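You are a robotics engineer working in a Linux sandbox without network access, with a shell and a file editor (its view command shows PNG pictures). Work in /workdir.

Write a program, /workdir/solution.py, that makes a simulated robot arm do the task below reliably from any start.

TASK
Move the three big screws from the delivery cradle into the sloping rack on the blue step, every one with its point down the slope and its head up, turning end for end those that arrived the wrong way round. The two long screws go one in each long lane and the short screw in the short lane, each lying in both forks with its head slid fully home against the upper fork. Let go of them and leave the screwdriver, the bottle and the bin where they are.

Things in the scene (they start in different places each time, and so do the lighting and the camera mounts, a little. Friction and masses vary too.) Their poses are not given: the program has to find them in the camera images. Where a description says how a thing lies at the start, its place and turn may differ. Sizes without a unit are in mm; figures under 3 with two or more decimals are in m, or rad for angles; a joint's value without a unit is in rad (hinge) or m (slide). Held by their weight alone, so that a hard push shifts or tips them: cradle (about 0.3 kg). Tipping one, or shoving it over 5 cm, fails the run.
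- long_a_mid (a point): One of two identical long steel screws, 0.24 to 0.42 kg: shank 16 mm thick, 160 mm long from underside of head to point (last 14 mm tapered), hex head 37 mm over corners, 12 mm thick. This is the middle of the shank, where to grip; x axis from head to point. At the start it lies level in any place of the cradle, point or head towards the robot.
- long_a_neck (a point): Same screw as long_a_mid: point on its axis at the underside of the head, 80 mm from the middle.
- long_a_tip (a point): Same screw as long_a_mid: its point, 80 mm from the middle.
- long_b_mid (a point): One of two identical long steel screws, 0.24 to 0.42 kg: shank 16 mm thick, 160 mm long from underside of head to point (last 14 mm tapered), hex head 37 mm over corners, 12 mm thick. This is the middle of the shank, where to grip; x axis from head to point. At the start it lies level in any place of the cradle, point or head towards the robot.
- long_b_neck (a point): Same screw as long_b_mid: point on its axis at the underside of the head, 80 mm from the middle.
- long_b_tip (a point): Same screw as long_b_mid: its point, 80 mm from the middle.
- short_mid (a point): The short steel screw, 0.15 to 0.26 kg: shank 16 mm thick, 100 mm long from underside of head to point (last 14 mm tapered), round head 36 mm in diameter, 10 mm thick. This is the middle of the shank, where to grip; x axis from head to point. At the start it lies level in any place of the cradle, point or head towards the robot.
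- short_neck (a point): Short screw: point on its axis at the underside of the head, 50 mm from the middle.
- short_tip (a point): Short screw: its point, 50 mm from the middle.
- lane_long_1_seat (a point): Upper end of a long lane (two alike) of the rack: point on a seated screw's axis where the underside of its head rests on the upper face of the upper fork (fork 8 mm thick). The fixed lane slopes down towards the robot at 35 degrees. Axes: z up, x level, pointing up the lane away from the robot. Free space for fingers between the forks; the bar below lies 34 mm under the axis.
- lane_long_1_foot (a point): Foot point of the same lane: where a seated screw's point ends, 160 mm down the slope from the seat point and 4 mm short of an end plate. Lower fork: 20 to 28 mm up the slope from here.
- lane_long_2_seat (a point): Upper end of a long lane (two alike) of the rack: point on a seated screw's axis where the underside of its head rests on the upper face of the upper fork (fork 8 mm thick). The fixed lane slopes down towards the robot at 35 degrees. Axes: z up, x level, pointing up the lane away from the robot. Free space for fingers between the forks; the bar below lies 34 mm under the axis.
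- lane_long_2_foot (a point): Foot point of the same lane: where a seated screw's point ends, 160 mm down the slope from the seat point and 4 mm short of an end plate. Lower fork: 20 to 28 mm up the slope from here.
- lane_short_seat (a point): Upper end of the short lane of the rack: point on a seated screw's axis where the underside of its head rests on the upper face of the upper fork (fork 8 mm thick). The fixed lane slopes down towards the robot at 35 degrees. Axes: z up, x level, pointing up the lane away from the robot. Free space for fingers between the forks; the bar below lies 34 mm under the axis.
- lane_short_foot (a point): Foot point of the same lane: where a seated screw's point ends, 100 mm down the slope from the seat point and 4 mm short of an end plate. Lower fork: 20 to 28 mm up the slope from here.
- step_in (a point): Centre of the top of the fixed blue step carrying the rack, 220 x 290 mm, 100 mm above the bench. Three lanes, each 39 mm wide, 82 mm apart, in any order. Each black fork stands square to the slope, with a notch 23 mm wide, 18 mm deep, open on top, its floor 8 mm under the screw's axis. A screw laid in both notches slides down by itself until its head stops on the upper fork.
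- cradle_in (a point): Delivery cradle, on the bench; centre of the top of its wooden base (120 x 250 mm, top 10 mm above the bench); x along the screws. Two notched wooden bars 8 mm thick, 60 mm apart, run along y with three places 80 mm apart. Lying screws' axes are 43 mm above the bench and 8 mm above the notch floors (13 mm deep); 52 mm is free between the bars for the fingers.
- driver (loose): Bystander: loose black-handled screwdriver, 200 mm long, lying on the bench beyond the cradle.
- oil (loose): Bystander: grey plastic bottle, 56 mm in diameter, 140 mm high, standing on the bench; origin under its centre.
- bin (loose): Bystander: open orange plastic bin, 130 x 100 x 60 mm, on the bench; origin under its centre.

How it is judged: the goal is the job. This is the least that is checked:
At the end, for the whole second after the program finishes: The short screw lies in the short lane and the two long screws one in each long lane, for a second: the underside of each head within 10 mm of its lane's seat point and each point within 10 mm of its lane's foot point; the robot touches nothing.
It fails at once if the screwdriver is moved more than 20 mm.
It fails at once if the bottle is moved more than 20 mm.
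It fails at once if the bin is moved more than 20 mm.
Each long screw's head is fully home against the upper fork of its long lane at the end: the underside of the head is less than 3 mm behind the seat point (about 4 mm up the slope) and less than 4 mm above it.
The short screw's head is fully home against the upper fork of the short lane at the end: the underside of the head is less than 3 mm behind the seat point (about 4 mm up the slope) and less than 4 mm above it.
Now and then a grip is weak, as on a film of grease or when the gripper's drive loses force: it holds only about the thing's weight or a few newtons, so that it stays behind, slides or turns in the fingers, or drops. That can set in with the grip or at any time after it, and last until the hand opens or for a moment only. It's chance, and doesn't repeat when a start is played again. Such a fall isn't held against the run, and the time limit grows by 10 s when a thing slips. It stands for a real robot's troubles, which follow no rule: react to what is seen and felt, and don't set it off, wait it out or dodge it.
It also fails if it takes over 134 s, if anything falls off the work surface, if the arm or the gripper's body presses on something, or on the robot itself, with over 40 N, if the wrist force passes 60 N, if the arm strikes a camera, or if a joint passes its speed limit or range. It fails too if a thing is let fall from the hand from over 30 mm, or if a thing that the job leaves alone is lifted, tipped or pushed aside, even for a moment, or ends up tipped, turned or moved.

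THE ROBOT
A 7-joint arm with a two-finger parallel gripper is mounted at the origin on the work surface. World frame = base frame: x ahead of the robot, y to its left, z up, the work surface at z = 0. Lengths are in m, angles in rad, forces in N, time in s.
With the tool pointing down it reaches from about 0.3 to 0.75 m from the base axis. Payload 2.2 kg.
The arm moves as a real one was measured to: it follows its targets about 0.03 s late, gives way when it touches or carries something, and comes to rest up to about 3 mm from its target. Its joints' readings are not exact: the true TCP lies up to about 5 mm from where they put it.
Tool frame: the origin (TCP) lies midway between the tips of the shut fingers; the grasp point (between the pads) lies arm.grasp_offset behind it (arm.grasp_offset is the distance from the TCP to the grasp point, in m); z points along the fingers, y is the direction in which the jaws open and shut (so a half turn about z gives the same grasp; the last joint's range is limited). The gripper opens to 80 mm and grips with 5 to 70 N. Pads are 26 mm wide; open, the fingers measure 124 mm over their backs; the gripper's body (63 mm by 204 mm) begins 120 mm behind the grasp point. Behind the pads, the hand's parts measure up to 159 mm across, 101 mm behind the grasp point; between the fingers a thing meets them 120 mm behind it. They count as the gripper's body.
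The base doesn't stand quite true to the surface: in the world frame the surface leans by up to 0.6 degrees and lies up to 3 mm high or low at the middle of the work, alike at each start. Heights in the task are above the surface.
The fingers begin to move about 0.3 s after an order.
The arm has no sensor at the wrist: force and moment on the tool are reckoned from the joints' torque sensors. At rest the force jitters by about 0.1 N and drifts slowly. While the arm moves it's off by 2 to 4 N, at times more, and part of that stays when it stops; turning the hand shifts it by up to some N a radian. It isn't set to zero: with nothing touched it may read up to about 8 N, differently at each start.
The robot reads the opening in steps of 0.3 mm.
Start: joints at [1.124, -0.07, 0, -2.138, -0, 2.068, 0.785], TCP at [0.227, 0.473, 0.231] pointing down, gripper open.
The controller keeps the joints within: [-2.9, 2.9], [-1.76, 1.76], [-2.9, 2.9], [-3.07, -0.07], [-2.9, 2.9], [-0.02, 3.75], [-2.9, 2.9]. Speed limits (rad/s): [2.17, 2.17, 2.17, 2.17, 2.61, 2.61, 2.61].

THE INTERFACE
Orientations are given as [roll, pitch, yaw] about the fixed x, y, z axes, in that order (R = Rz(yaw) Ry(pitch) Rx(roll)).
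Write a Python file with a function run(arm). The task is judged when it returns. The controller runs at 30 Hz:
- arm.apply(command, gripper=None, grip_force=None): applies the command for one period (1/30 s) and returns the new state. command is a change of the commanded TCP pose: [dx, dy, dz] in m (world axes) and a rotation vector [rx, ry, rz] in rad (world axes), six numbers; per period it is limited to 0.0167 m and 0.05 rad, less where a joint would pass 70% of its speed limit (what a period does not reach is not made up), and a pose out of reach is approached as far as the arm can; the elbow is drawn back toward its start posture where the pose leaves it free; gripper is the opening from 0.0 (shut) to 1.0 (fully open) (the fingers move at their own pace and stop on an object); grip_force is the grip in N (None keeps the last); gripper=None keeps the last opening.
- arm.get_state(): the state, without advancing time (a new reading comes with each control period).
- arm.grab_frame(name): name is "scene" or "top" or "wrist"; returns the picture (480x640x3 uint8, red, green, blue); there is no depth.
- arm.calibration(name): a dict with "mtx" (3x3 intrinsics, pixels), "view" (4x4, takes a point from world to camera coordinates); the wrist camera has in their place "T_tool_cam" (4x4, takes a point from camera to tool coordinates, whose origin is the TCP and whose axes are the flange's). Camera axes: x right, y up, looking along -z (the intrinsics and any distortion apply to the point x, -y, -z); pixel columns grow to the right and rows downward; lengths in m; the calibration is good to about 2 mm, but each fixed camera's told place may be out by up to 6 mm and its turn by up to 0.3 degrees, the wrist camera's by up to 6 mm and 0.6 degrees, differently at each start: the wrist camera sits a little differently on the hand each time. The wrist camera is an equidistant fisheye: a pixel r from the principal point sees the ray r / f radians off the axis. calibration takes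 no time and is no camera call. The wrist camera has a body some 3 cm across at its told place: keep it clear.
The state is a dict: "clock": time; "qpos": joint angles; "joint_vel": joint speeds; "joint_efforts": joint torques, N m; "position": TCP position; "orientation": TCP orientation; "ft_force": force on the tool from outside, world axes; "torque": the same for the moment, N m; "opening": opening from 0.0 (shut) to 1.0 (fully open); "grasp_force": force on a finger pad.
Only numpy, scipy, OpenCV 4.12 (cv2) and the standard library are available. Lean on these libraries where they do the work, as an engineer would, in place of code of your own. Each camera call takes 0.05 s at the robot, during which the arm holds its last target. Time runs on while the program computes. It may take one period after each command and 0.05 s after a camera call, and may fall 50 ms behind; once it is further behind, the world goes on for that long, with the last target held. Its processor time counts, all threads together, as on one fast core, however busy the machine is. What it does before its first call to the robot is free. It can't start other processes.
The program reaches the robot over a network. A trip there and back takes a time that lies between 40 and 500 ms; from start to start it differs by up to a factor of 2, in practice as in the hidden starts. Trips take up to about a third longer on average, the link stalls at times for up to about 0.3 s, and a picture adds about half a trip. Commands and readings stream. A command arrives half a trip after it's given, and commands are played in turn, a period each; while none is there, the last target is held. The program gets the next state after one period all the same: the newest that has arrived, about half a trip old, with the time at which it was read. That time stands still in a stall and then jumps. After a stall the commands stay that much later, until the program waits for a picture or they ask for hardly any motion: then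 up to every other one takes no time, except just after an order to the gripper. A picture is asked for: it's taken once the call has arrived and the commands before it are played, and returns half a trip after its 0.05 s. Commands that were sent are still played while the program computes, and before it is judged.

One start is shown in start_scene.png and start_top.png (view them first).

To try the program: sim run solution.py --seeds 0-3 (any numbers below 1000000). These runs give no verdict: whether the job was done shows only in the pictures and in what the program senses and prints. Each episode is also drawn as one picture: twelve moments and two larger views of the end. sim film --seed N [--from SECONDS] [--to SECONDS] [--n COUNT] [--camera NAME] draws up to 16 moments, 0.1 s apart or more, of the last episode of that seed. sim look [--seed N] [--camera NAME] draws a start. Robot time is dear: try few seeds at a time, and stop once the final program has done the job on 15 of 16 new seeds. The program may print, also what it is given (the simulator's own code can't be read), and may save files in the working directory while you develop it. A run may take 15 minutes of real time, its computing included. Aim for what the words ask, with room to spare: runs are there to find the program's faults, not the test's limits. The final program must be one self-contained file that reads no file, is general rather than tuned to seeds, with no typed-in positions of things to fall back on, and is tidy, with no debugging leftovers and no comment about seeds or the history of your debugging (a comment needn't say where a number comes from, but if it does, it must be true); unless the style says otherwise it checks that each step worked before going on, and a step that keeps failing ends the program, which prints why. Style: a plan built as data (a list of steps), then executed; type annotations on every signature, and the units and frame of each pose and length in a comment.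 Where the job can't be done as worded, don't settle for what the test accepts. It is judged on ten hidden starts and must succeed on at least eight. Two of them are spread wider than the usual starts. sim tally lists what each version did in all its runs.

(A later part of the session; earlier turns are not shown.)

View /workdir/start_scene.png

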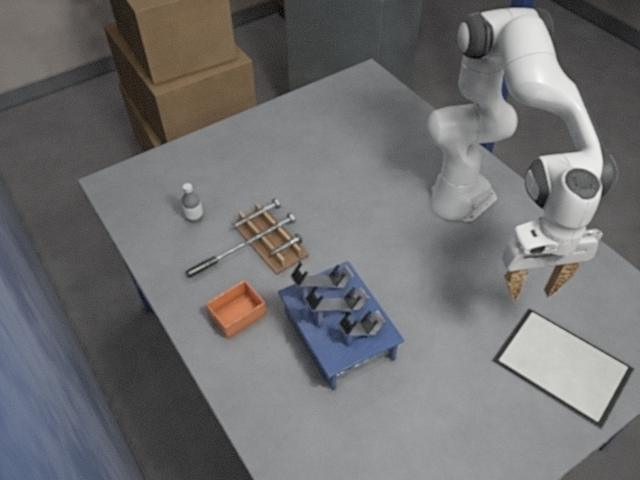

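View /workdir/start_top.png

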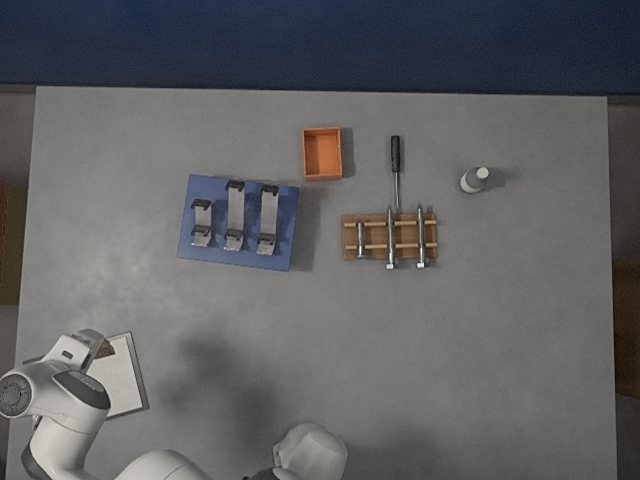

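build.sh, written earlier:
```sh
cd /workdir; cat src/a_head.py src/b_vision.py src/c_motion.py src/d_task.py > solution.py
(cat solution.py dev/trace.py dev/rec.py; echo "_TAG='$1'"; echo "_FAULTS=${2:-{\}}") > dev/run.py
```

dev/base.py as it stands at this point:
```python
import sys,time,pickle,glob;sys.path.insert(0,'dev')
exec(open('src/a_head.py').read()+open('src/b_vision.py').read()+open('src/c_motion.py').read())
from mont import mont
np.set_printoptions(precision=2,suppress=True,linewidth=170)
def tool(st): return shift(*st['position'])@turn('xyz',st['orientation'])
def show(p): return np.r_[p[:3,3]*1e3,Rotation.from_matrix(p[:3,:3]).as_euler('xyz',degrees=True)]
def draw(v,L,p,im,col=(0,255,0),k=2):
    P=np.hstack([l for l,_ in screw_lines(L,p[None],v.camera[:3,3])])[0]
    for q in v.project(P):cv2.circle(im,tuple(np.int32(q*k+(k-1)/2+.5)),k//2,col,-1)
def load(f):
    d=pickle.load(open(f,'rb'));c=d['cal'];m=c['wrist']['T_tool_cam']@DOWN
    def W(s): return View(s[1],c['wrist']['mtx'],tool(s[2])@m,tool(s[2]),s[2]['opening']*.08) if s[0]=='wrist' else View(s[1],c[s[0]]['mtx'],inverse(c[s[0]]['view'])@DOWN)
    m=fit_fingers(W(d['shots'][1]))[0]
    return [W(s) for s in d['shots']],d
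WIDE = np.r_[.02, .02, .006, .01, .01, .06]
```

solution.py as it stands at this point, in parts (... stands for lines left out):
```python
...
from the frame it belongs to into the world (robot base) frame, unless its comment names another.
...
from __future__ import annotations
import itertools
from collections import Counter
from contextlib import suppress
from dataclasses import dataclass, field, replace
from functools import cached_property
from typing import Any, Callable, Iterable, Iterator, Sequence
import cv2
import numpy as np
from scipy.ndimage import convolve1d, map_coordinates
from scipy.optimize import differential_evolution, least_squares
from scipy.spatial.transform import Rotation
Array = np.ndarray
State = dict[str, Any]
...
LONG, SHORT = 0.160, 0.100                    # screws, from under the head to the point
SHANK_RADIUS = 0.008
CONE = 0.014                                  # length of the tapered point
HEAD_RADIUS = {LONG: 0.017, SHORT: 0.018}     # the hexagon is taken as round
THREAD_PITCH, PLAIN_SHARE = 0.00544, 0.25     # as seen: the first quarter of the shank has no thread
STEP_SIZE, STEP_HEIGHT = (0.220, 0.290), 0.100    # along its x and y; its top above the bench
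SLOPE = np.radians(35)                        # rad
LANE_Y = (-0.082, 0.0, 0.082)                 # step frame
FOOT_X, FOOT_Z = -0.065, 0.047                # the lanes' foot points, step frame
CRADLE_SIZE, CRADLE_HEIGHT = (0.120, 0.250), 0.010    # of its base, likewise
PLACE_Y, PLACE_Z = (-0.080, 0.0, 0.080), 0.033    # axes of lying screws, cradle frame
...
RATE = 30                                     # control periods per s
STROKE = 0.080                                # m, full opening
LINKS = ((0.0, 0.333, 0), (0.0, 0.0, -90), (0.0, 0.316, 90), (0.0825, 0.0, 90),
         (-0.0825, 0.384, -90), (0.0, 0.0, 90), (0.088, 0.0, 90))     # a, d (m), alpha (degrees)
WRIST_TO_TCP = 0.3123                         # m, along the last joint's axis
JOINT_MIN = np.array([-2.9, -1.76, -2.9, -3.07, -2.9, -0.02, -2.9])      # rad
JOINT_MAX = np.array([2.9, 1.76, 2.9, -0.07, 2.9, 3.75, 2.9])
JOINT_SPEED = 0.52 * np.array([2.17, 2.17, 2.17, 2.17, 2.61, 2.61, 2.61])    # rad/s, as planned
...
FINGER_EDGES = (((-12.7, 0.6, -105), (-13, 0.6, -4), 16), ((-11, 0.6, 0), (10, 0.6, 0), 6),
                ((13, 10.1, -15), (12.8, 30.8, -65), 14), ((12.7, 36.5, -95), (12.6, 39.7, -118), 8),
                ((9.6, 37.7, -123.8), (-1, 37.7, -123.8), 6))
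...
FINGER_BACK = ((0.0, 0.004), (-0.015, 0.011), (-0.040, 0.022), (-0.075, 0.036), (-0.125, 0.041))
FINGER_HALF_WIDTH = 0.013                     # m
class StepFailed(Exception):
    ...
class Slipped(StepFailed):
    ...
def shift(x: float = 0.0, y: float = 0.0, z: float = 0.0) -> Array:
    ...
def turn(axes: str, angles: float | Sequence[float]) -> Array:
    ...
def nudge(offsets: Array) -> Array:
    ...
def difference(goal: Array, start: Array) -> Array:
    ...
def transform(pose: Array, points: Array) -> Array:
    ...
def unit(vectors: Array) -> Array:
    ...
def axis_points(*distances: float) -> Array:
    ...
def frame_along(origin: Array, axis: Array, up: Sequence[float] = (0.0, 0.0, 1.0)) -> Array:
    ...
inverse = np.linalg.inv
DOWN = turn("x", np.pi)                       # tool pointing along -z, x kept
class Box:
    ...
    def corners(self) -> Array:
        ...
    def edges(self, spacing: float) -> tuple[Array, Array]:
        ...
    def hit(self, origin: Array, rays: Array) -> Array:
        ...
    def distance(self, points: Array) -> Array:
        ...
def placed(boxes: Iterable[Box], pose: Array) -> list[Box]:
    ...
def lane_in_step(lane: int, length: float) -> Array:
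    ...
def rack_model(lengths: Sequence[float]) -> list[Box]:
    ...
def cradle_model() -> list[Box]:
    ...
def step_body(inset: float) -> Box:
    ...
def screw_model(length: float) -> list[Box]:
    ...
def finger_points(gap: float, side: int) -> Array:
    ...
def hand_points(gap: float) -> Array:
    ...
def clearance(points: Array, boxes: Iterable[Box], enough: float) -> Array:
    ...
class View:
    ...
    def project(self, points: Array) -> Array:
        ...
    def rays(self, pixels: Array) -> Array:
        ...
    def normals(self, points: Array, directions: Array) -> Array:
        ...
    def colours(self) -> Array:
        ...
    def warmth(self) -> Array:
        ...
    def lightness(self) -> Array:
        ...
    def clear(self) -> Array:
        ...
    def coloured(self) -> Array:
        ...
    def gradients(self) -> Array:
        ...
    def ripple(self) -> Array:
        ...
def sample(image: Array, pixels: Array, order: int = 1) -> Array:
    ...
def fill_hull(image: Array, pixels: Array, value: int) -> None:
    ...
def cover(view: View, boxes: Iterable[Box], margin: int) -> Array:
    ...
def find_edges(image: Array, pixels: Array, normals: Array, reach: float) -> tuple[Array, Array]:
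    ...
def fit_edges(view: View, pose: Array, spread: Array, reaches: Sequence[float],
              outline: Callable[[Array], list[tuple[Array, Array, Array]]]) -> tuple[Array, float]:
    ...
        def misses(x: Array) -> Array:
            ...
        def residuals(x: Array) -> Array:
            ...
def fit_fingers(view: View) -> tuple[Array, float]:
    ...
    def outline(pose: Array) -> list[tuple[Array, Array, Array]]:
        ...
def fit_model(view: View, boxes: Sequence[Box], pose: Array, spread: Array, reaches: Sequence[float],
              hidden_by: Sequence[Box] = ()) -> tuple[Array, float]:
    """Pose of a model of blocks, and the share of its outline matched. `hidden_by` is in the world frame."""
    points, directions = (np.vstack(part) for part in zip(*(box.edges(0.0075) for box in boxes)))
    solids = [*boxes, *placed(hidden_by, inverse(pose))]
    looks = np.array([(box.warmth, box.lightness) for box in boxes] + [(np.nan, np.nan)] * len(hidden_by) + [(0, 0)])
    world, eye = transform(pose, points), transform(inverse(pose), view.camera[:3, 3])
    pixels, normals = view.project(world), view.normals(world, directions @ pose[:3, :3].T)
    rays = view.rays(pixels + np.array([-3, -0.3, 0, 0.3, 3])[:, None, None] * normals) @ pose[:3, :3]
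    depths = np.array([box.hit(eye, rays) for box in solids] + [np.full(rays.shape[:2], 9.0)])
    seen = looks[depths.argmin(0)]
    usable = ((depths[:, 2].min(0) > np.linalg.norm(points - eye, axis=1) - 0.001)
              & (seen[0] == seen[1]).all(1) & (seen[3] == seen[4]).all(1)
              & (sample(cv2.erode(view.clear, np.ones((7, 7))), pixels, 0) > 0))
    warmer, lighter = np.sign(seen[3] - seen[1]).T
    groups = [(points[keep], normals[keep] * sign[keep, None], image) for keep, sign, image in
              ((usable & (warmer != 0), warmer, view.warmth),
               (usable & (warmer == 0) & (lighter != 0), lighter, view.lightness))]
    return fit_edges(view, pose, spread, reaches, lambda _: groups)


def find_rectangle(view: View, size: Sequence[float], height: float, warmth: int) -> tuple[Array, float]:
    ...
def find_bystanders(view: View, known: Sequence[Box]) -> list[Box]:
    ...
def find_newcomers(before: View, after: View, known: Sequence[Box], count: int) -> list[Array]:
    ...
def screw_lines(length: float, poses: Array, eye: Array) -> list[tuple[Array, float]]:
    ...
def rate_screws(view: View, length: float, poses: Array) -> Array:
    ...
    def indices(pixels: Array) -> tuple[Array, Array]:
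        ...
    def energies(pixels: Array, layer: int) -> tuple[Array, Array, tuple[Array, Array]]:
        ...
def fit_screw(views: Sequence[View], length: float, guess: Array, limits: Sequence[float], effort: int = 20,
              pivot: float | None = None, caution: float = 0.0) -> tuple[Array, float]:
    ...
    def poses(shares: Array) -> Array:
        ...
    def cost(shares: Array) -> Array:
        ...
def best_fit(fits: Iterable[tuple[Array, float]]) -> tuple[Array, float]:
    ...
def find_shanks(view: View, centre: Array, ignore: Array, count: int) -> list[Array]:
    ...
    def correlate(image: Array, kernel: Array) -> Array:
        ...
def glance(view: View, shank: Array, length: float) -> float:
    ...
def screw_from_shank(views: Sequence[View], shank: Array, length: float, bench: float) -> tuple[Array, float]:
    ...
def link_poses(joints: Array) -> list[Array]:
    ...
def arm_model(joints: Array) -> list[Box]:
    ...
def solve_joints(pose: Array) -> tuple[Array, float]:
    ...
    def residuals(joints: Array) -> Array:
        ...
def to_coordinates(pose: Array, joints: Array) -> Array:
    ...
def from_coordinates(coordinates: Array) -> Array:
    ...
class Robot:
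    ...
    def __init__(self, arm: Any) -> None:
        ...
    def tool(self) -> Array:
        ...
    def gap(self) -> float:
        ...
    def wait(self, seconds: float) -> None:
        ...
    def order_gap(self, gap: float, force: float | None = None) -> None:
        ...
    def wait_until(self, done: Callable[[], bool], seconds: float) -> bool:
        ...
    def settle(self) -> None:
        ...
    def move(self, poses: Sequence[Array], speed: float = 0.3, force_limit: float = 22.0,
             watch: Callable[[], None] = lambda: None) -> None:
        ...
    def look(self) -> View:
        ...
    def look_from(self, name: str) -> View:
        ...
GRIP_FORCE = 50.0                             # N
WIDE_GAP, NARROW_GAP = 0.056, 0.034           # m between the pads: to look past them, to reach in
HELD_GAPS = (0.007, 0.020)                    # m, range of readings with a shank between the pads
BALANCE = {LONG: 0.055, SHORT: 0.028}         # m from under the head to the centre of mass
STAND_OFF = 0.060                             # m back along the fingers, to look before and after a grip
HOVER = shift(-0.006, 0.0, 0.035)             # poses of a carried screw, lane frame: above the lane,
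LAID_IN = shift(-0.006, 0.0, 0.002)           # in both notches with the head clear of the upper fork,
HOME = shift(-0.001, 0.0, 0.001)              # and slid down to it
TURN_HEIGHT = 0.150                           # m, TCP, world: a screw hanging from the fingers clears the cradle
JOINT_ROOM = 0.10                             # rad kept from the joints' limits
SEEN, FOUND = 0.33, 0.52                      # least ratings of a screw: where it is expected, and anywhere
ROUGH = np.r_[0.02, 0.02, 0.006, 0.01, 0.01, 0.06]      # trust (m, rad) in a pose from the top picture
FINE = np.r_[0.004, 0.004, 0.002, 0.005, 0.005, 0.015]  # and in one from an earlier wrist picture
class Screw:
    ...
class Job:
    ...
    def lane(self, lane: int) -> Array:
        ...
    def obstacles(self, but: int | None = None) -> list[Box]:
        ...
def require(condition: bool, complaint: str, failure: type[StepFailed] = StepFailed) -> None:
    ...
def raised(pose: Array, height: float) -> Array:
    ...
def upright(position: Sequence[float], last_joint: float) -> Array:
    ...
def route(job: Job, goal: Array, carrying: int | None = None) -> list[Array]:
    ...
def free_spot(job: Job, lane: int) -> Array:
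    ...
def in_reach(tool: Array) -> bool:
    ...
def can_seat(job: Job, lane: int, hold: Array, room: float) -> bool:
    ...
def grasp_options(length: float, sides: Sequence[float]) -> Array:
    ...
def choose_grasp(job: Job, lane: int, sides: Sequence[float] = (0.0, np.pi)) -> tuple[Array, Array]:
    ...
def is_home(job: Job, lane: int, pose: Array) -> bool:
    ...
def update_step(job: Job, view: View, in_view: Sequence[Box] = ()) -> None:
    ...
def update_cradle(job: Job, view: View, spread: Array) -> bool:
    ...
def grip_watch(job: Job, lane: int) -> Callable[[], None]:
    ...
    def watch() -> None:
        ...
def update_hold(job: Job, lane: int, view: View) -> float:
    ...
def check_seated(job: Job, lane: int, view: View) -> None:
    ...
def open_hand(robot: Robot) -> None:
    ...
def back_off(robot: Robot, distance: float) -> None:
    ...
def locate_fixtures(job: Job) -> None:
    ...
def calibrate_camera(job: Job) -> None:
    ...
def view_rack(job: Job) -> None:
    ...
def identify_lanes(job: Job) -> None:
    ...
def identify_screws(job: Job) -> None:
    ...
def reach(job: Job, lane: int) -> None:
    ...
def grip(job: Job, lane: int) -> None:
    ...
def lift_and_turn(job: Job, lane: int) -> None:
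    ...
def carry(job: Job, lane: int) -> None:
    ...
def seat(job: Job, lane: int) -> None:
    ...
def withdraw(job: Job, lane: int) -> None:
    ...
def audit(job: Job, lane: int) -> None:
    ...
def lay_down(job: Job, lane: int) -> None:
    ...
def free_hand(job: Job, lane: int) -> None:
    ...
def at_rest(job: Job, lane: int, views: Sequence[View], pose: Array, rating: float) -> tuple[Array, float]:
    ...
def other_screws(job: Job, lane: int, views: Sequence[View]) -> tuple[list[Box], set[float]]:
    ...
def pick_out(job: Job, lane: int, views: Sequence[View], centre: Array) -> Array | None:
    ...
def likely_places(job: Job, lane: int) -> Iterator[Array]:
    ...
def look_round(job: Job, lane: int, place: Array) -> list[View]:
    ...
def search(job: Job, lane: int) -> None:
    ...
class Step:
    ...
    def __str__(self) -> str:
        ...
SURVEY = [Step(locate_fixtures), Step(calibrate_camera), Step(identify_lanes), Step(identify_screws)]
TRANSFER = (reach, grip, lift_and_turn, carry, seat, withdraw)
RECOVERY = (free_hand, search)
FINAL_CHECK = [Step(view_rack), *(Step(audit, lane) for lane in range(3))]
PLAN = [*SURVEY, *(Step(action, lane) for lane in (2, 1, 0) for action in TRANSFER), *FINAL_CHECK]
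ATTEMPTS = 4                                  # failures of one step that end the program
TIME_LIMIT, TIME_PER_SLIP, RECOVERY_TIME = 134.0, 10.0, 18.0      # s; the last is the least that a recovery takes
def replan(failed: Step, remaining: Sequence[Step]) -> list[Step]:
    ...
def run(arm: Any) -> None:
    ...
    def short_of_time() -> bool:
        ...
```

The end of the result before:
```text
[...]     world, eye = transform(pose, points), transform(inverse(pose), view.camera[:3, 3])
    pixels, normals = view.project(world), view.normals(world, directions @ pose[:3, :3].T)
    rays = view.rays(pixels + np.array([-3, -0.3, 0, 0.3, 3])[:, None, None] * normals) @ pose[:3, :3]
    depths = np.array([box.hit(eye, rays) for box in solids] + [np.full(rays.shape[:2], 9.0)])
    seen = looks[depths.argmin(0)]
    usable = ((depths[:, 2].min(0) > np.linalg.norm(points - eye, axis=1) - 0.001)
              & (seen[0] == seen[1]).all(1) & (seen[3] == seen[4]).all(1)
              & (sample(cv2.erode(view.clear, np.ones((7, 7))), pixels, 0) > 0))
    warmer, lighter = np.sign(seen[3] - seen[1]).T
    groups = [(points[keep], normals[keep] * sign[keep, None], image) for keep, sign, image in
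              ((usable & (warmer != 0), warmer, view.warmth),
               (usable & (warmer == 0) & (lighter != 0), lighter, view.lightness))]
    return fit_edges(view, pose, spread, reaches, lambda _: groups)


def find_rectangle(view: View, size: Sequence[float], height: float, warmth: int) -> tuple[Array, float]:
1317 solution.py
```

```bash
cd /workdir; python3 - <<'E'
s=open('src/b_vision.py').read()
s=s.replace("    looks = np.array([(box.warmth","    # What lies on each side of an edge says which way the picture changes there; NaN rules the edge out.\n    looks = np.array([(box.warmth")
open('src/b_vision.py','w').write(s)
E
bash dev/build.sh v8; sim run solution.py --seeds 100-107 | grep -v printed
```

```text
seed 100: ran (71.03 s, 4.96 s of it while the program computed)
  peaks (forces smoothed over 0.04 s; joint_speed as a share of its limit): {'wrist_N': 8.68, 'joint_speed': 0.46}
    69.2 s: all three screws were seen home in their lanes.
seed 101: ran (81.13 s, 4.82 s of it while the program computed)
  peaks (forces smoothed over 0.04 s; joint_speed as a share of its limit): {'wrist_N': 6.84, 'joint_speed': 0.64}
    79.4 s: all three screws were seen home in their lanes.
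seed 102: ran (74.58 s, 4.89 s of it while the program computed)
  peaks (forces smoothed over 0.04 s; joint_speed as a share of its limit): {'wrist_N': 7.16, 'joint_speed': 0.71}
    72.9 s: all three screws were seen home in their lanes.
seed 103: ran (78.94 s, 4.87 s of it while the program computed)
  peaks (forces smoothed over 0.04 s; joint_speed as a share of its limit): {'wrist_N': 7.55, 'joint_speed': 0.7}
    77.2 s: all three screws were seen home in their lanes.
seed 104: ran (72.93 s, 4.72 s of it while the program computed)
  peaks (forces smoothed over 0.04 s; joint_speed as a share of its limit): {'wrist_N': 7.48, 'joint_speed': 0.7}
    71.2 s: all three screws were seen home in their lanes.
seed 105: ran (78.24 s, 4.85 s of it while the program computed)
  peaks (forces smoothed over 0.04 s; joint_speed as a share of its limit): {'wrist_N': 5.83, 'joint_speed': 0.64}
    76.5 s: all three screws were seen home in their lanes.
seed 106: ran (132.82 s, 15.34 s of it while the program computed)
  peaks (forces smoothed over 0.04 s; joint_speed as a share of its limit): {'wrist_N': 6.7, 'joint_speed': 0.73}
    23.3 s: carry (lane 2) failed: the screw has slipped too far in the fingers
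    52.6 s: carry (lane 2) failed: the screw cannot be made out in the fingers
    131.1 s: all three screws were seen home in their lanes.
seed 107: ran (70.03 s, 4.89 s of it while the program computed)
  peaks (forces smoothed over 0.04 s; joint_speed as a share of its limit): {'wrist_N': 8.6, 'joint_speed': 0.69}
    68.3 s: all three screws were seen home in their lanes.
seed 100 drawn, picture: /workdir/pics/film_54_100.png
seed 101 drawn, picture: /workdir/pics/film_54_101.png
seed 102 drawn, picture: /workdir/pics/film_54_102.png
seed 103 drawn, picture: /workdir/pics/film_54_103.png
seed 104 drawn, picture: /workdir/pics/film_54_104.png
seed 105 drawn, picture: /workdir/pics/film_54_105.png
seed 106 drawn, picture: /workdir/pics/film_54_106.png
seed 107 drawn, picture: /workdir/pics/film_54_107.png
8 run
```

View /workdir/pics/film_54_106.png

```bash
cd /workdir && cat src/d_task.py && cat dev/build.sh dev/trace.py dev/rec.py
```

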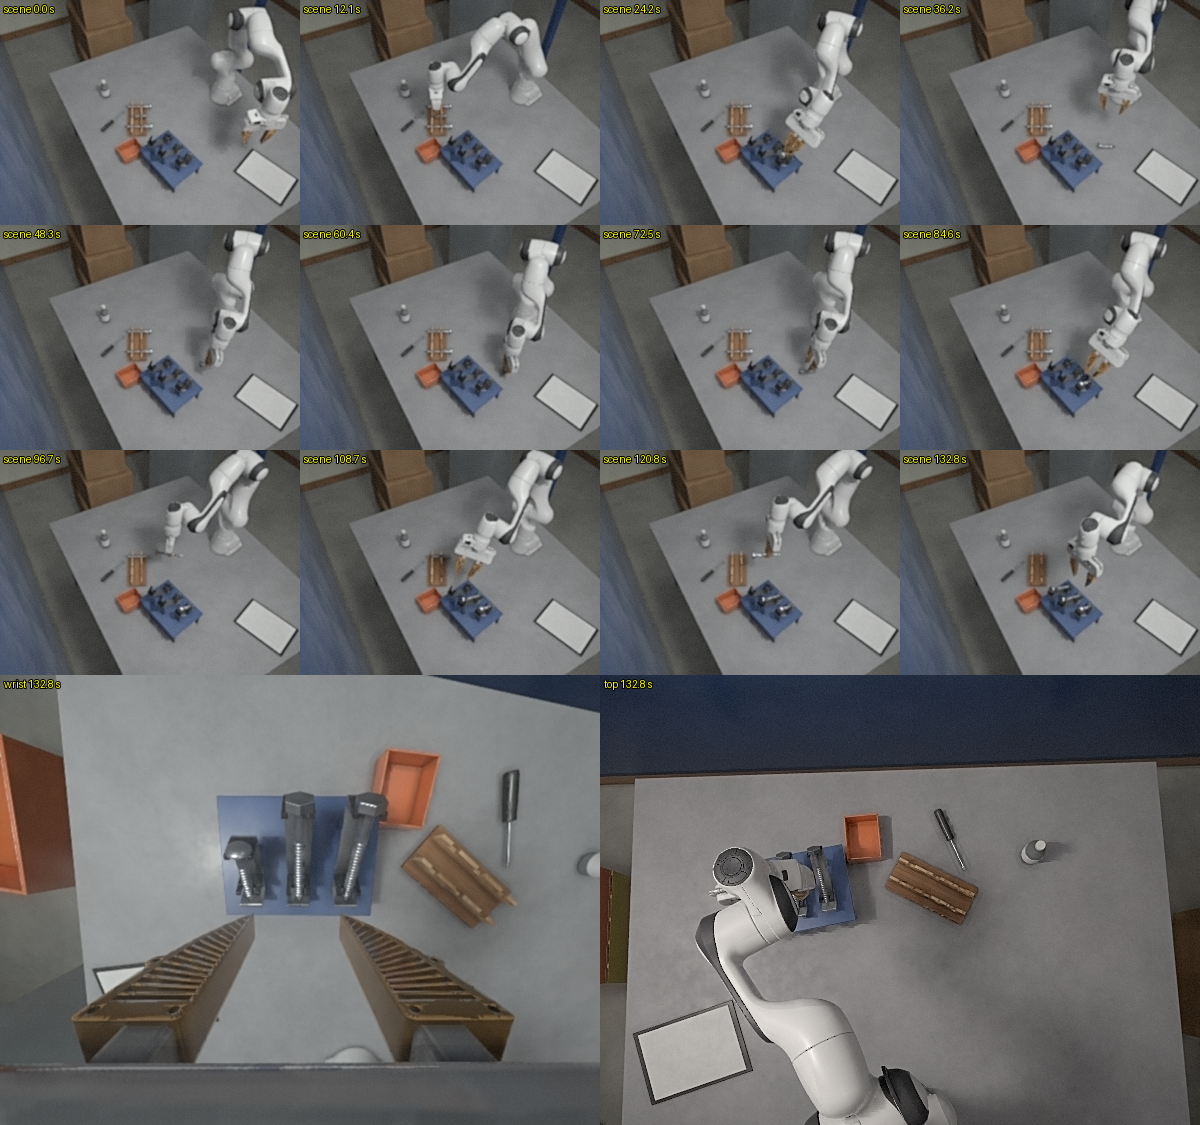

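```text
# ---------------------------------------------------------------- what is known, and the choices made from it

GRIP_FORCE = 50.0                             # N
WIDE_GAP, NARROW_GAP = 0.056, 0.034           # m between the pads: to look past them, to reach in
HELD_GAPS = (0.007, 0.020)                    # m, range of readings with a shank between the pads
BALANCE = {LONG: 0.055, SHORT: 0.028}         # m from under the head to the centre of mass
STAND_OFF = 0.060                             # m back along the fingers, to look before and after a grip
HOVER = shift(-0.006, 0.0, 0.035)             # poses of a carried screw, lane frame: above the lane,
LAID_IN = shift(-0.006, 0.0, 0.002)           # in both notches with the head clear of the upper fork,
HOME = shift(-0.001, 0.0, 0.001)              # and slid down to it
TURN_HEIGHT = 0.150                           # m, TCP, world: a screw hanging from the fingers clears the cradle
JOINT_ROOM = 0.10                             # rad kept from the joints' limits
SEEN, FOUND = 0.33, 0.52                      # least ratings of a screw: where it is expected, and anywhere
ROUGH = np.r_[0.02, 0.02, 0.006, 0.01, 0.01, 0.06]      # trust (m, rad) in a pose from the top picture
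FINE = np.r_[0.004, 0.004, 0.002, 0.005, 0.005, 0.015]  # and in one from an earlier wrist picture


@dataclass
class Screw:
    length: float                             # m
    pose: Array                               # where it was last known to be
    seated: bool = False


@dataclass
class Job:
    """The robot and all that it has found out."""
    robot: Robot
    step: Array = field(init=False)           # pose
    cradle: Array = field(init=False)         # pose
    bench: float = field(init=False)          # m, height of the bench, world frame
    lengths: list[float] = field(default_factory=lambda: [LONG] * 3)     # m, of each lane
    screws: list[Screw] = field(default_factory=list)                    # the one meant for each lane
    bystanders: list[Box] = field(default_factory=list)                  # world frame
    hold: Array = field(init=False)           # pose of the screw that is or will be in hand, tool frame
    first_top: View = field(init=False)       # the top camera's picture of the untouched scene
    overview: View = field(init=False)        # the latest picture of the whole rack

    def lane(self, lane: int) -> Array:
        """Pose of a lane."""
        return self.step @ lane_in_step(lane, self.lengths[lane])

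    def obstacles(self, but: int | None = None) -> list[Box]:
        """Everything on the bench except one lane's screw, world frame."""
        boxes = placed([*rack_model(self.lengths), step_body(0.0)], self.step) + placed(cradle_model(), self.cradle)
        for lane, screw in enumerate(self.screws):
            if lane != but:
                boxes += placed(screw_model(screw.length), screw.pose)
        return boxes + self.bystanders


def require(condition: bool, complaint: str, failure: type[StepFailed] = StepFailed) -> None:
    if not condition:
        raise failure(complaint)


def raised(pose: Array, height: float) -> Array:
    """A pose moved straight up to at least a height (m)."""
    return shift(z=max(0.0, height - pose[2, 3])) @ pose


def upright(position: Sequence[float], last_joint: float) -> Array:
    """Tool pose pointing down at a world position (m), turned as this angle (rad) of the last joint turns it."""
    return shift(*position) @ turn("z", np.arctan2(position[1], position[0]) - last_joint + np.pi / 4) @ DOWN


def route(job: Job, goal: Array, carrying: int | None = None) -> list[Array]:
    """Tool poses to a goal pose: up, across at the lowest height that is clear of everything, and down."""
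    start, points, obstacles = job.robot.target, hand_points(job.robot.gap), job.obstacles(carrying)
    margin, ceiling = 0.025, 0.38             # m
    if carrying is not None:
        in_hand = placed(screw_model(job.lengths[carrying]), job.hold)
        points = np.vstack([points, *(box.edges(0.008)[0] for box in in_hand)])
    first, last = (to_coordinates(pose, solve_joints(pose)[0]) for pose in (start, goal))
    for height in [*np.arange(min(start[2, 3], goal[2, 3]), ceiling, 0.025), ceiling]:
        first[2], last[2] = max(start[2, 3], height), max(goal[2, 3], height)
        poses = np.array([from_coordinates(between) for between in np.linspace(first, last, 20)])
        if clearance(transform(poses, points), obstacles, margin).min() >= margin:
            break
    return [raised(start, height), raised(goal, height), goal]


def free_spot(job: Job, lane: int) -> Array:
    """The point (m, world x, y) of open bench that lies most nearly on the way from the tool to a lane."""
    spots = np.mgrid[0.28:0.64:0.015, -0.45:0.36:0.015].reshape(2, -1).T
    spots = spots[np.abs(np.linalg.norm(spots, axis=1) - 0.5) < 0.16]
    room = clearance(np.c_[spots, np.full(len(spots), 0.01)][:, None], job.obstacles(lane), 0.125)
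    way = sum(np.linalg.norm(spots - pose[:2, 3], axis=1) for pose in (job.robot.target, job.lane(lane)))
    return spots[np.argmin(way - 20 * room)]


def in_reach(tool: Array) -> bool:
    """Whether the joints allow a tool pose, and standing off from it."""
    return all(solve_joints(pose)[1] > JOINT_ROOM for pose in (tool, tool @ shift(z=-STAND_OFF)))


def can_seat(job: Job, lane: int, hold: Array, room: float) -> bool:
    """Whether a screw held so (pose in the tool frame) can be laid in its lane with `room` (m) round the hand."""
    laid_in, home = (job.lane(lane) @ stage @ inverse(hold) for stage in (LAID_IN, HOME))
    hand = transform(np.array([laid_in, home]), hand_points(NARROW_GAP))
    return clearance(hand, job.obstacles(lane), room).min() >= room and in_reach(home)


def grasp_options(length: float, sides: Sequence[float]) -> Array:
    """Ways to grip a screw, the plainest first.

    Columns: place along the shank (m), how much nearer the fingertips than the grasp point (m),
    lean along the screw, lean about it, and turn of the hand (rad; pi puts the camera over the head).
    """
    options = np.array(list(itertools.product(
        np.arange(0.018, length - 0.008, 0.004), (0.0, 0.005, 0.009, 0.012),
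        np.radians([0, -15, 15, -30, 30]), np.radians([0, -12, 12, -25, 25]), sides)))
    return options[np.argsort(np.abs(options - (BALANCE[length], 0, 0, 0, np.pi)) @ (1.0, 2.0, 0.12, 0.08, 0.002))]


def choose_grasp(job: Job, lane: int, sides: Sequence[float] = (0.0, np.pi)) -> tuple[Array, Array]:
    """The plainest grasp that has room: the tool's pose, and the screw's pose in the tool frame.

    If no grasp suits the lane as well, one is given that only gets the screw out, by a squeeze if need be.
    """
    screw, obstacles = job.screws[lane], job.obstacles(lane)
    ample, tight = 0.0045, 0.001              # m round the hand
    lying = frame_along(screw.pose[:3, 3], screw.pose[:3, 0])
    points = np.vstack([hand_points(NARROW_GAP), *(finger_points(2 * SHANK_RADIUS, side) for side in (-1, 1))])
    options = grasp_options(screw.length, sides)
    fallback, fallback_room, reachable, seatable = None, tight, {}, {}
    for batch in np.array_split(options, len(options) // 60):
        along, shallow, pitch, roll, side = batch.T
        zero = np.zeros(len(batch))
        grips = (nudge(np.c_[along, zero, zero, zero, pitch, zero])
                 @ nudge(np.c_[zero, zero, shallow, zero, zero, side]) @ DOWN @ inverse(job.robot.grasp_point))
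        tools = lying @ nudge(np.c_[zero, zero, zero, roll, zero, zero]) @ grips
        hand = transform(tools, points)
        rooms = np.where(hand[..., 2].min(1) > job.bench + 0.0015, clearance(hand, obstacles, ample), 0.0)
        for option, tool, hold, room in zip(batch, tools, inverse(grips), rooms):
            if room < ample and room <= fallback_room:
                continue
            turning, holding = tuple(option[2:]), tuple(option[[0, 2, 4]])
            if turning not in reachable:
                reachable[turning] = in_reach(tool)
            if not reachable[turning]:
                continue
            if room >= ample:
                if holding not in seatable:
                    seatable[holding] = can_seat(job, lane, hold, 0.004)
                if seatable[holding]:
                    return tool, hold
            if room > fallback_room:
                fallback, fallback_room = (tool, hold), room
    require(fallback is not None, "there is no room for the fingers round the screw")
    return fallback


def is_home(job: Job, lane: int, pose: Array) -> bool:
    """Whether a screw at this pose lies in both forks of the lane with its head against the upper one."""
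    ends = axis_points(0.0, job.lengths[lane])
    errors = transform(inverse(job.lane(lane)) @ pose, ends) - ends       # m, lane frame
    return bool(errors[0, 0] > -0.0035 and np.abs(errors).max() < 0.006)


def update_step(job: Job, view: View, in_view: Sequence[Box] = ()) -> None:
    """Measure the rack afresh, since the joints' readings err differently in each posture."""
    hidden_by = [*in_view, *placed([step_body(0.006)], job.step)]
    for screw in job.screws:
        if screw.seated:
            hidden_by += placed(screw_model(screw.length), screw.pose)
    pose, share = fit_model(view, rack_model(job.lengths), job.step, FINE, (12, 6, 3, 2), hidden_by)
    require(share > 0.35, "the rack cannot be made out")
    job.step = pose


def update_cradle(job: Job, view: View, spread: Array) -> bool:
    """Measure the cradle afresh, and carry over the screws that lie in it; False if it is not well in view."""
    if np.linalg.norm(view.camera[:2, 3] - job.cradle[:2, 3]) > 0.2:
        return False
    pose, _ = fit_model(view, cradle_model()[:1], job.cradle, spread, (24, 12, 6))
    pose, share = fit_model(view, cradle_model(), pose, spread, (5, 3, 2))
    if share < 0.55:
        return False
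    for screw in job.screws:
        middle = (inverse(job.cradle) @ screw.pose @ shift(screw.length / 2))[:3, 3]
        if (np.abs(middle - (0.0, 0.0, PLACE_Z)) < (0.03, 0.1, 0.003)).all():
            screw.pose = pose @ inverse(job.cradle) @ screw.pose
    job.cradle = pose
    return True


def grip_watch(job: Job, lane: int) -> Callable[[], None]:
    """A check for use while carrying: fails when the fingers have closed on nothing, and notes where."""
    def watch() -> None:
        if job.robot.gap < HELD_GAPS[0]:
            job.screws[lane].pose = job.robot.tool @ job.hold
            raise Slipped("the screw has left the fingers")

    return watch


def update_hold(job: Job, lane: int, view: View) -> float:
    """Measure how the screw sits in the fingers; gives how far (m) its ends have slipped, 0 if too little to tell."""
    grip_watch(job, lane)()
    length, expected = job.lengths[lane], view.tool @ job.hold
    pivot = (inverse(job.hold) @ job.robot.grasp_point)[0, 3]             # m along the shank
    near, near_rating = fit_screw([view], length, expected, (0.008, 0.001, 0.004, 0.15, 0.01), 12, pivot, 0.02)
    far, far_rating = best_fit(fit_screw([view], length, expected @ shift(pivot) @ turn("y", angle) @ shift(-pivot),
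                                         (0.3 * length, 0.001, 0.012, 0.3, 0.01), 16, pivot, 0.01)
                               for angle in np.radians(np.arange(-105, 46, 30)))
    require(max(near_rating, far_rating) > 0.15, "the screw cannot be made out in the fingers", Slipped)
    pose = far if far_rating > near_rating + 0.1 else near
    slide, _, sink, _, swing, _ = np.abs(difference(shift(-pivot) @ inverse(expected) @ pose @ shift(pivot), np.eye(4)))
    if slide < 0.004 and sink < 0.005 and swing < np.radians(5):
        return 0.0
    job.hold = inverse(view.tool) @ pose
    return max(slide, sink, swing * length / 2)


def check_seated(job: Job, lane: int, view: View) -> None:
    screw = job.screws[lane]
    screw.pose, rating = fit_screw([view], screw.length, job.lane(lane), (0.02, 0.008, 0, 0, 0.08), 14, caution=0.03)
    screw.seated = rating > SEEN and is_home(job, lane, screw.pose)
    require(screw.seated, "the screw is not home in its lane")


def open_hand(robot: Robot) -> None:
    robot.settle()
    robot.order_gap(NARROW_GAP)
    require(robot.wait_until(lambda: robot.gap > NARROW_GAP - 0.008, 3.0), "the fingers do not open")


def back_off(robot: Robot, distance: float) -> None:
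    """Draw the hand back along its fingers (m), whatever it is pressing on."""
    robot.move([robot.target @ shift(z=-distance)], speed=0.12, force_limit=np.inf)


# ---------------------------------------------------------------- steps that look the scene over

def locate_fixtures(job: Job) -> None:
    view = job.first_top = job.robot.look_from("top")
    job.step, step_fill = find_rectangle(view, STEP_SIZE, STEP_HEIGHT, -1)
    job.cradle, cradle_fill = find_rectangle(view, CRADLE_SIZE, CRADLE_HEIGHT, 1)
    require(min(step_fill, cradle_fill) > 0.35, "the step or the cradle is not in the top picture")
    lying_screws = Box((-0.095, -0.1, 0.0), (0.095, 0.1, 0.05), pose=job.cradle)
    job.bystanders = find_bystanders(view, [*job.obstacles(), lying_screws])


def calibrate_camera(job: Job) -> None:
    mount, share = fit_fingers(job.robot.look())
    require(share > 0.6, "the fingers cannot be made out in the wrist picture")
    job.robot.mount = mount


def view_rack(job: Job) -> None:
    job.robot.order_gap(STROKE)
    job.robot.move(route(job, job.step @ shift(-0.05, 0.0, 0.21) @ DOWN))
    job.overview = job.robot.look()


def identify_lanes(job: Job) -> None:
    view_rack(job)
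    rough, _ = fit_model(job.overview, rack_model(()), job.step, ROUGH, (24, 12, 6))
    orders = [[SHORT if lane == short else LONG for lane in range(3)] for short in range(3)]
    poses, shares = zip(*(fit_model(job.overview, rack_model(order), rough, ROUGH, (5, 2)) for order in orders))
    _, second, best = np.argsort(shares)
    job.step = poses[best]
    require(shares[best] > max(0.55, shares[second] + 0.03), "the lanes cannot be told apart")
    job.lengths = orders[best]


def identify_screws(job: Job) -> None:
    job.robot.move(route(job, job.cradle @ shift(-0.075, 0.0, 0.15) @ DOWN))
    view = job.robot.look()
    require(update_cradle(job, view, ROUGH), "the cradle cannot be made out")
    job.bench = job.cradle[2, 3] - CRADLE_HEIGHT
    poses, ratings = {}, {}
    for y, length in itertools.product(PLACE_Y, (LONG, SHORT)):
        guesses = [job.cradle @ shift(0.0, y, PLACE_Z) @ turn("z", way) @ shift(-length / 2) for way in (0.0, np.pi)]
        poses[y, length], ratings[y, length] = best_fit(fit_screw([view], length, guess, (0.015, 0.004, 0, 0, 0.05), 12)
                                                        for guess in guesses)
    chosen = max((list(zip(places, job.lengths)) for places in itertools.permutations(PLACE_Y)),
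                 key=lambda pairs: sum(sorted(ratings[pair] for pair in pairs)))
    require(min(ratings[pair] for pair in chosen) > SEEN, "three screws cannot be made out in the cradle")
< truncated lines 281-321 >
...crew has slipped in the fingers", Slipped)
    require(robot.state["grasp_force"] > 0.5 * GRIP_FORCE, "the grip has lost its force")
    require(can_seat(job, lane, job.hold, 0.002), "the screw cannot be seated as it is held")


def carry(job: Job, lane: int) -> None:
    """Bring the screw over its lane, and measure the screw and the lane in one picture."""
    robot = job.robot
    for _ in range(3):
        robot.move(route(job, job.lane(lane) @ HOVER @ inverse(job.hold), lane), watch=grip_watch(job, lane))
        view = robot.look()
        if update_hold(job, lane, view) == 0.0:
            update_step(job, view, placed(screw_model(job.lengths[lane]), view.tool @ job.hold))
            return
        require(can_seat(job, lane, job.hold, 0.002), "the screw has slipped too far in the fingers", Slipped)
    raise Slipped("the screw keeps slipping in the fingers")


def seat(job: Job, lane: int) -> None:
    """Lay the screw in both notches, slide it down to the upper fork and let go."""
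    for stages in ((HOVER @ shift(z=-0.006), LAID_IN), (HOME,)):
        poses = [job.lane(lane) @ stage @ inverse(job.hold) for stage in stages]
        job.robot.move(poses, speed=0.035, force_limit=18.0, watch=grip_watch(job, lane))
    open_hand(job.robot)
    job.screws[lane].pose = job.lane(lane)


def withdraw(job: Job, lane: int) -> None:
    back_off(job.robot, STAND_OFF)
    job.robot.order_gap(WIDE_GAP)
    view = job.robot.look()
    update_step(job, view, placed(screw_model(job.lengths[lane]), job.lane(lane)))
    check_seated(job, lane, view)


def audit(job: Job, lane: int) -> None:
    """See that the screw is still home after all the others have gone in."""
    update_step(job, job.overview)
    check_seated(job, lane, job.overview)


# ---------------------------------------------------------------- steps that recover a screw

def lay_down(job: Job, lane: int) -> None:
    """Bring the screw in hand down on open bench, swinging it flat about whichever end hangs lower."""
    robot, screw, watch = job.robot, job.screws[lane], grip_watch(job, lane)
    over = upright((*free_spot(job, lane), TURN_HEIGHT), np.clip(robot.state["qpos"][6], -2.6, 2.6))
    robot.move(route(job, over, lane), speed=0.2, watch=watch)
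    ends = transform(job.hold, axis_points(-0.012, screw.length)) - robot.grasp_point[:3, 3]      # tool frame
    low = ends[ends[:, 2].argmax()]
    lever, away = np.linalg.norm(low), -np.sign(low[0]) * over[:3, 0]     # m; level direction, world frame
    landed = shift(z=job.bench + 0.005 - TURN_HEIGHT) @ over
    arc = [shift(*lever * ((np.cos(angle) - 0.6) * away + (0.0, 0.0, np.sin(angle)))) @ landed
           for angle in np.linspace(np.pi / 2, 0, 7)]
    with suppress(StepFailed):                # if it jams or slides out on the way, it is on the bench already
        robot.move(arc, speed=0.08, force_limit=30.0, watch=watch)
    screw.pose = frame_along(robot.target[:3, 3], away) @ shift(-screw.length / 2)


def free_hand(job: Job, lane: int) -> None:
    """Get the hand empty and clear, whatever went wrong."""
    robot = job.robot
    job.screws[lane].seated = False
    if HELD_GAPS[0] < robot.gap < HELD_GAPS[1]:
        back_off(robot, 0.02)
        robot.settle()
        lay_down(job, lane)
        open_hand(robot)
    elif robot.state["grasp_force"] > 1.0:    # closed on something else
        robot.order_gap(min(robot.gap + 0.015, STROKE))
        robot.wait(1.0)
    back_off(robot, 0.035)
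    robot.settle()
    require(robot.state["grasp_force"] < 1.0, "the hand is not empty")
    robot.target = robot.tool


def at_rest(job: Job, lane: int, views: Sequence[View], pose: Array, rating: float) -> tuple[Array, float]:
    """A found screw's pose and rating, set down on the bench, in the cradle or in its lane if that fits as well."""
    length = job.lengths[lane]
    ends = transform(pose, axis_points(0.0, length - CONE))
    guesses = [job.lane(lane)]
    for heights in (job.bench + np.array([HEAD_RADIUS[length], SHANK_RADIUS]), [job.cradle[2, 3] + PLACE_Z] * 2):
        neck, shoulder = np.c_[ends[:, :2], heights]
        guesses.append(frame_along(neck, shoulder - neck))
    rest, rest_rating = best_fit(fit_screw(views, length, guess, (0.012, 0.008, 0, 0, 0.08), 14) for guess in guesses)
    if rest_rating > rating - 0.07:
        return rest, max(rating, rest_rating)
    return pose, rating if ends[:, 2].min() > job.bench else 0.0


def other_screws(job: Job, lane: int, views: Sequence[View]) -> tuple[list[Box], set[float]]:
    """Blocks (world frame) round the other screws that lie where they did, and the lengths (m) of any that do not."""
    unmoved, missing = [], set()
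    for other in job.screws[:lane] + job.screws[lane + 1:]:
        axis = transform(other.pose, axis_points(0.0, other.length / 2, other.length))
        showing = [view for view in views if sample(view.clear, view.project(axis), 0).all()]
        if showing and fit_screw(showing, other.length, other.pose, (0.006, 0.005, 0.003, 0, 0.04), 10)[1] < SEEN:
            missing.add(other.length)
        else:
            unmoved += placed(screw_model(other.length), other.pose)
    return unmoved, missing


def pick_out(job: Job, lane: int, views: Sequence[View], centre: Array) -> Array | None:
    """Pose of a lane's screw in two pictures, round `centre` (m, world x, y), or None."""
    length = job.lengths[lane]
    unmoved, missing = other_screws(job, lane, views)
    x, y = np.divide(STEP_SIZE, 2)
    rack = Box((-x, -y, 0.0), (x, y, 0.14), pose=job.step)
    best, best_rating = None, FOUND
    for pair in (views[::-1], views):
        view = pair[0]
        known = cover(view, unmoved, 2)
        shanks = find_shanks(view, np.r_[centre, 0.035], known, 4)
        if np.linalg.norm(centre - job.step[:2, 3]) < 0.25:
            shanks += find_shanks(view, np.r_[centre, STEP_HEIGHT + 0.06], known | ~cover(view, [rack], 0), 4)
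        promise = np.array([glance(view, shank, length) for shank in shanks])
        for shank in [shanks[i] for i in np.argsort(-promise)[:3] if promise[i] > 0.12]:
            pose, rating = screw_from_shank(pair, shank, length, job.bench)
            if rating < SEEN or any(screw_from_shank(pair, shank, other, job.bench)[1] > rating
                                    for other in missing - {length}):
                continue
            pose, rating = at_rest(job, lane, views, pose, rating)
            if clearance(transform(pose, axis_points(length / 2))[None], job.bystanders, 0.01)[0] < 0.01:
                rating -= 0.1                 # the screwdriver looks somewhat like a screw
            if rating > best_rating:
                best, best_rating = pose, rating
            if best_rating > FOUND + 0.1:
                return best
    return best


def likely_places(job: Job, lane: int) -> Iterator[Array]:
    """Where to look for a screw (m, world x, y): where it was lost, then where the top camera sees something new."""
    robot, screw = job.robot, job.screws[lane]
    yield (screw.pose @ shift(screw.length / 2))[:2, 3]
    robot.move(route(job, robot.parked))
    robot.settle()
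    known = arm_model(robot.state["qpos"])
    for other in job.screws[:lane] + job.screws[lane + 1:]:
        known += placed(screw_model(other.length), other.pose)
    yield from find_newcomers(job.first_top, robot.look_from("top"), known, 2)


def look_round(job: Job, lane: int, place: Array) -> list[View]:
    """Wrist pictures of a place (m, world x, y) from its left and its right."""
    views, azimuth = [], np.arctan2(place[1], place[0])
    for side in (1, -1):
        radius = np.clip(np.linalg.norm(place) - 0.09 + 0.02 * side, 0.25, 0.64)      # m, TCP from the base's axis
        poses = np.array([turn("z", azimuth) @ shift(radius, 0.075 * side, z) @ DOWN
                          for z in np.arange(0.22, 0.35, 0.025)])
        room = clearance(transform(poses, hand_points(STROKE)), job.obstacles(lane), 0.05)
        job.robot.move(route(job, poses[room.argmax()]))
        views.append(job.robot.look())
    return views


def search(job: Job, lane: int) -> None:
    """Find the screw again, and whatever it may have shifted as it fell."""
    screw = job.screws[lane]
    job.robot.order_gap(STROKE)
    for place in likely_places(job, lane):
        left, right = views = look_round(job, lane, place)
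        if not update_cradle(job, right, ROUGH):
            update_cradle(job, left, ROUGH)
        if np.linalg.norm(right.camera[:2, 3] - job.step[:2, 3]) < 0.2:
            with suppress(StepFailed):
                update_step(job, right)
        pose = pick_out(job, lane, views, place)
        if pose is not None:
            screw.pose, screw.seated = pose, is_home(job, lane, pose)
            return
    raise StepFailed("the screw is nowhere to be seen")


# ---------------------------------------------------------------- the plan

@dataclass(frozen=True)
class Step:
    action: Callable[..., None]               # raises StepFailed if its check does not pass
    lane: int | None = None                   # the lane whose screw it deals with

    def __str__(self) -> str:
        return self.action.__name__ + ("" if self.lane is None else f" (lane {self.lane})")


SURVEY = [Step(locate_fixtures), Step(calibrate_camera), Step(identify_lanes), Step(identify_screws)]
TRANSFER = (reach, grip, lift_and_turn, carry, seat, withdraw)
RECOVERY = (free_hand, search)
FINAL_CHECK = [Step(view_rack), *(Step(audit, lane) for lane in range(3))]
PLAN = [*SURVEY, *(Step(action, lane) for lane in (2, 1, 0) for action in TRANSFER), *FINAL_CHECK]
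ATTEMPTS = 4                                  # failures of one step that end the program
TIME_LIMIT, TIME_PER_SLIP, RECOVERY_TIME = 134.0, 10.0, 18.0      # s; the last is the least that a recovery takes


def replan(failed: Step, remaining: Sequence[Step]) -> list[Step]:
    """The plan after a failure: look again, or recover the lane's screw and start its transfer afresh."""
    if failed.lane is None:
        return [failed, *remaining]
    other_lanes = [step for step in remaining if step.lane != failed.lane and step not in FINAL_CHECK]
    return [*(Step(action, failed.lane) for action in RECOVERY + TRANSFER), *other_lanes, *FINAL_CHECK]


def run(arm: Any) -> None:
    """Work through the plan, mending it where a step fails."""
    job, plan, failures, deadline = Job(Robot(arm)), list(PLAN), Counter(), TIME_LIMIT

    def short_of_time() -> bool:
        return job.robot.state["clock"] + RECOVERY_TIME > deadline

    while plan:
        step = plan.pop(0)
        if step.action in TRANSFER and job.screws[step.lane].seated:
            continue
        if step in FINAL_CHECK and short_of_time():
            print("Each screw was seen home as it was let go; there is no time for a last check.")
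            return
        try:
            step.action(*((job,) if step.lane is None else (job, step.lane)))
        except StepFailed as complaint:
            print(f"{job.robot.state['clock']:.1f} s: {step} failed: {complaint}")
            failures[step] += 1
            deadline += TIME_PER_SLIP * isinstance(complaint, Slipped)
            if failures[step] == ATTEMPTS:
                print(f"Giving up: {step} has failed {ATTEMPTS} times.")
                return
            if short_of_time():
                print("Giving up: there is no time left to put it right.")
                return
            plan = replan(step, plan)
    print(f"{job.robot.state['clock']:.1f} s: all three screws were seen home in their lanes.")
cd /workdir; cat src/a_head.py src/b_vision.py src/c_motion.py src/d_task.py > solution.py
(cat solution.py dev/trace.py dev/rec.py; echo "_TAG='$1'"; echo "_FAULTS=${2:-{\}}") > dev/run.py

import time as _t
def _show(p): return np.r_[p[:3,3]*1e3,Rotation.from_matrix(p[:3,:3]).as_euler('xyz',degrees=True)].round(1)
_J=[None];_N=Counter();_ARM=[None]
def _log(*a): print('   %.1f'%_J[0].robot.state['clock'],*a)
def _wrap(name,after):
    f=globals()[name]
    def g(*a,**k):
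        if a and isinstance(a[0],Job):_J[0]=a[0]
        r=f(*a,**k);after(r,*a);return r
    globals()[name]=g
_last=[0]
_fs=fit_screw
def fit_screw(*a,**k):
    r=_fs(*a,**k);_last.append(round(r[1],2));return r
_fm=fit_model;_sh=[0]
def fit_model(*a,**k):
    r=_fm(*a,**k);_sh[0]=round(r[1],2);return r
_wrap('choose_grasp',lambda r,j,l,s=():len(s)==1 and _log('grasp',l,j.lengths[l],'hold',_show(r[1])[[0,2,4,5]],'tool',_show(r[0]),'rating',_last[-1]))
_wrap('update_hold',lambda r,j,l,v:_log('hold',round(r,3),_last[-7:],_show(j.hold)[[0,2,4]] if r else ''))
_wrap('is_home',lambda r,j,l,p:_log('home',l,r,_show(inverse(j.lane(l))@p)[[0,1,2,5]],_last[-1],'rack',_sh[0]))
_wrap('screw_from_shank',lambda r,*a:_log('shank',a[2],_show(r[0]),round(r[1],2)))
_wrap('pick_out',lambda r,*a:_log('picked',None if r is None else _show(r)))
_wrap('lay_down',lambda r,*a:_log('laid'))
_wrap('update_cradle',lambda r,*a:None)
# staged faults: {tag or 0: {nth grip: (delay s, kind, duration s)}}
_apply=Robot.wait
class _Faulty:
    def __init__(s,a,F): s.a=a;s.F=F;s.grasp_offset=a.grasp_offset;s.n=0;s.t0=None;s.ph=0;s.get_state=a.get_state;s.calibration=a.calibration;s.grab_frame=a.grab_frame
    def apply(s,c,**k):
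        t=s.a.get_state()['clock']
        if k.get('gripper') is not None:
            s.t0=None
            if k['gripper']==0: s.n+=1;s.t0=t;s.ph=0
        elif s.t0 is not None and s.n in s.F:
            d,kind,dur=s.F[s.n]
            if s.ph==0 and t>s.t0+d: s.ph=1;s.t1=t;k=dict(gripper=0.,grip_force=5.) if kind=='weak' else dict(gripper=.23);print('   FAULT',kind,round(t,1),s.a.get_state()['position'])
            elif s.ph==1 and t>s.t1+dur: s.ph=2;k=dict(gripper=0.,grip_force=50.)
        return s.a.apply(c,**k)
_run0=run
def run(arm):
    tag=int(abs(arm.calibration('top')['view'][1,3])*1e6)
    _run0(_Faulty(arm,_FAULTS.get(tag,_FAULTS.get(0,{}))))
_wrap('find_newcomers',lambda r,*a:_log('newcomers',r))

import pickle as _pk, traceback as _tb
np.set_printoptions(precision=2,suppress=True,linewidth=170,legacy='1.25')
class _Rec:
    def __init__(s,a): s.a=a;s.grasp_offset=a.grasp_offset;s.log=[];s.shots=[];s.pend=None
    def get_state(s): return s.a.get_state()
    def calibration(s,n): return s.a.calibration(n)
    def apply(s,c,**k):
        st=s.a.apply(c,**k);s.log.append((np.array(c),k,st))
        if s.pend is not None: s.pend[2]=st;s.pend=None
        return st
    def grab_frame(s,n):
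        im=s.a.grab_frame(n);s.pend=[n,im,s.a.get_state()];s.shots.append(s.pend);return im
_run=run
def run(arm):
    r=_Rec(arm);tag=int(abs(arm.calibration('top')['view'][1,3])*1e6);print('tag',tag)
    try:_run(r)
    except Exception:print(_tb.format_exc())
    _pk.dump(dict(cal={n:arm.calibration(n) for n in('top','scene','wrist')},shots=r.shots,log=r.log),open('/workdir/data/%s_%d.pkl'%(_TAG,tag),'wb'))
```

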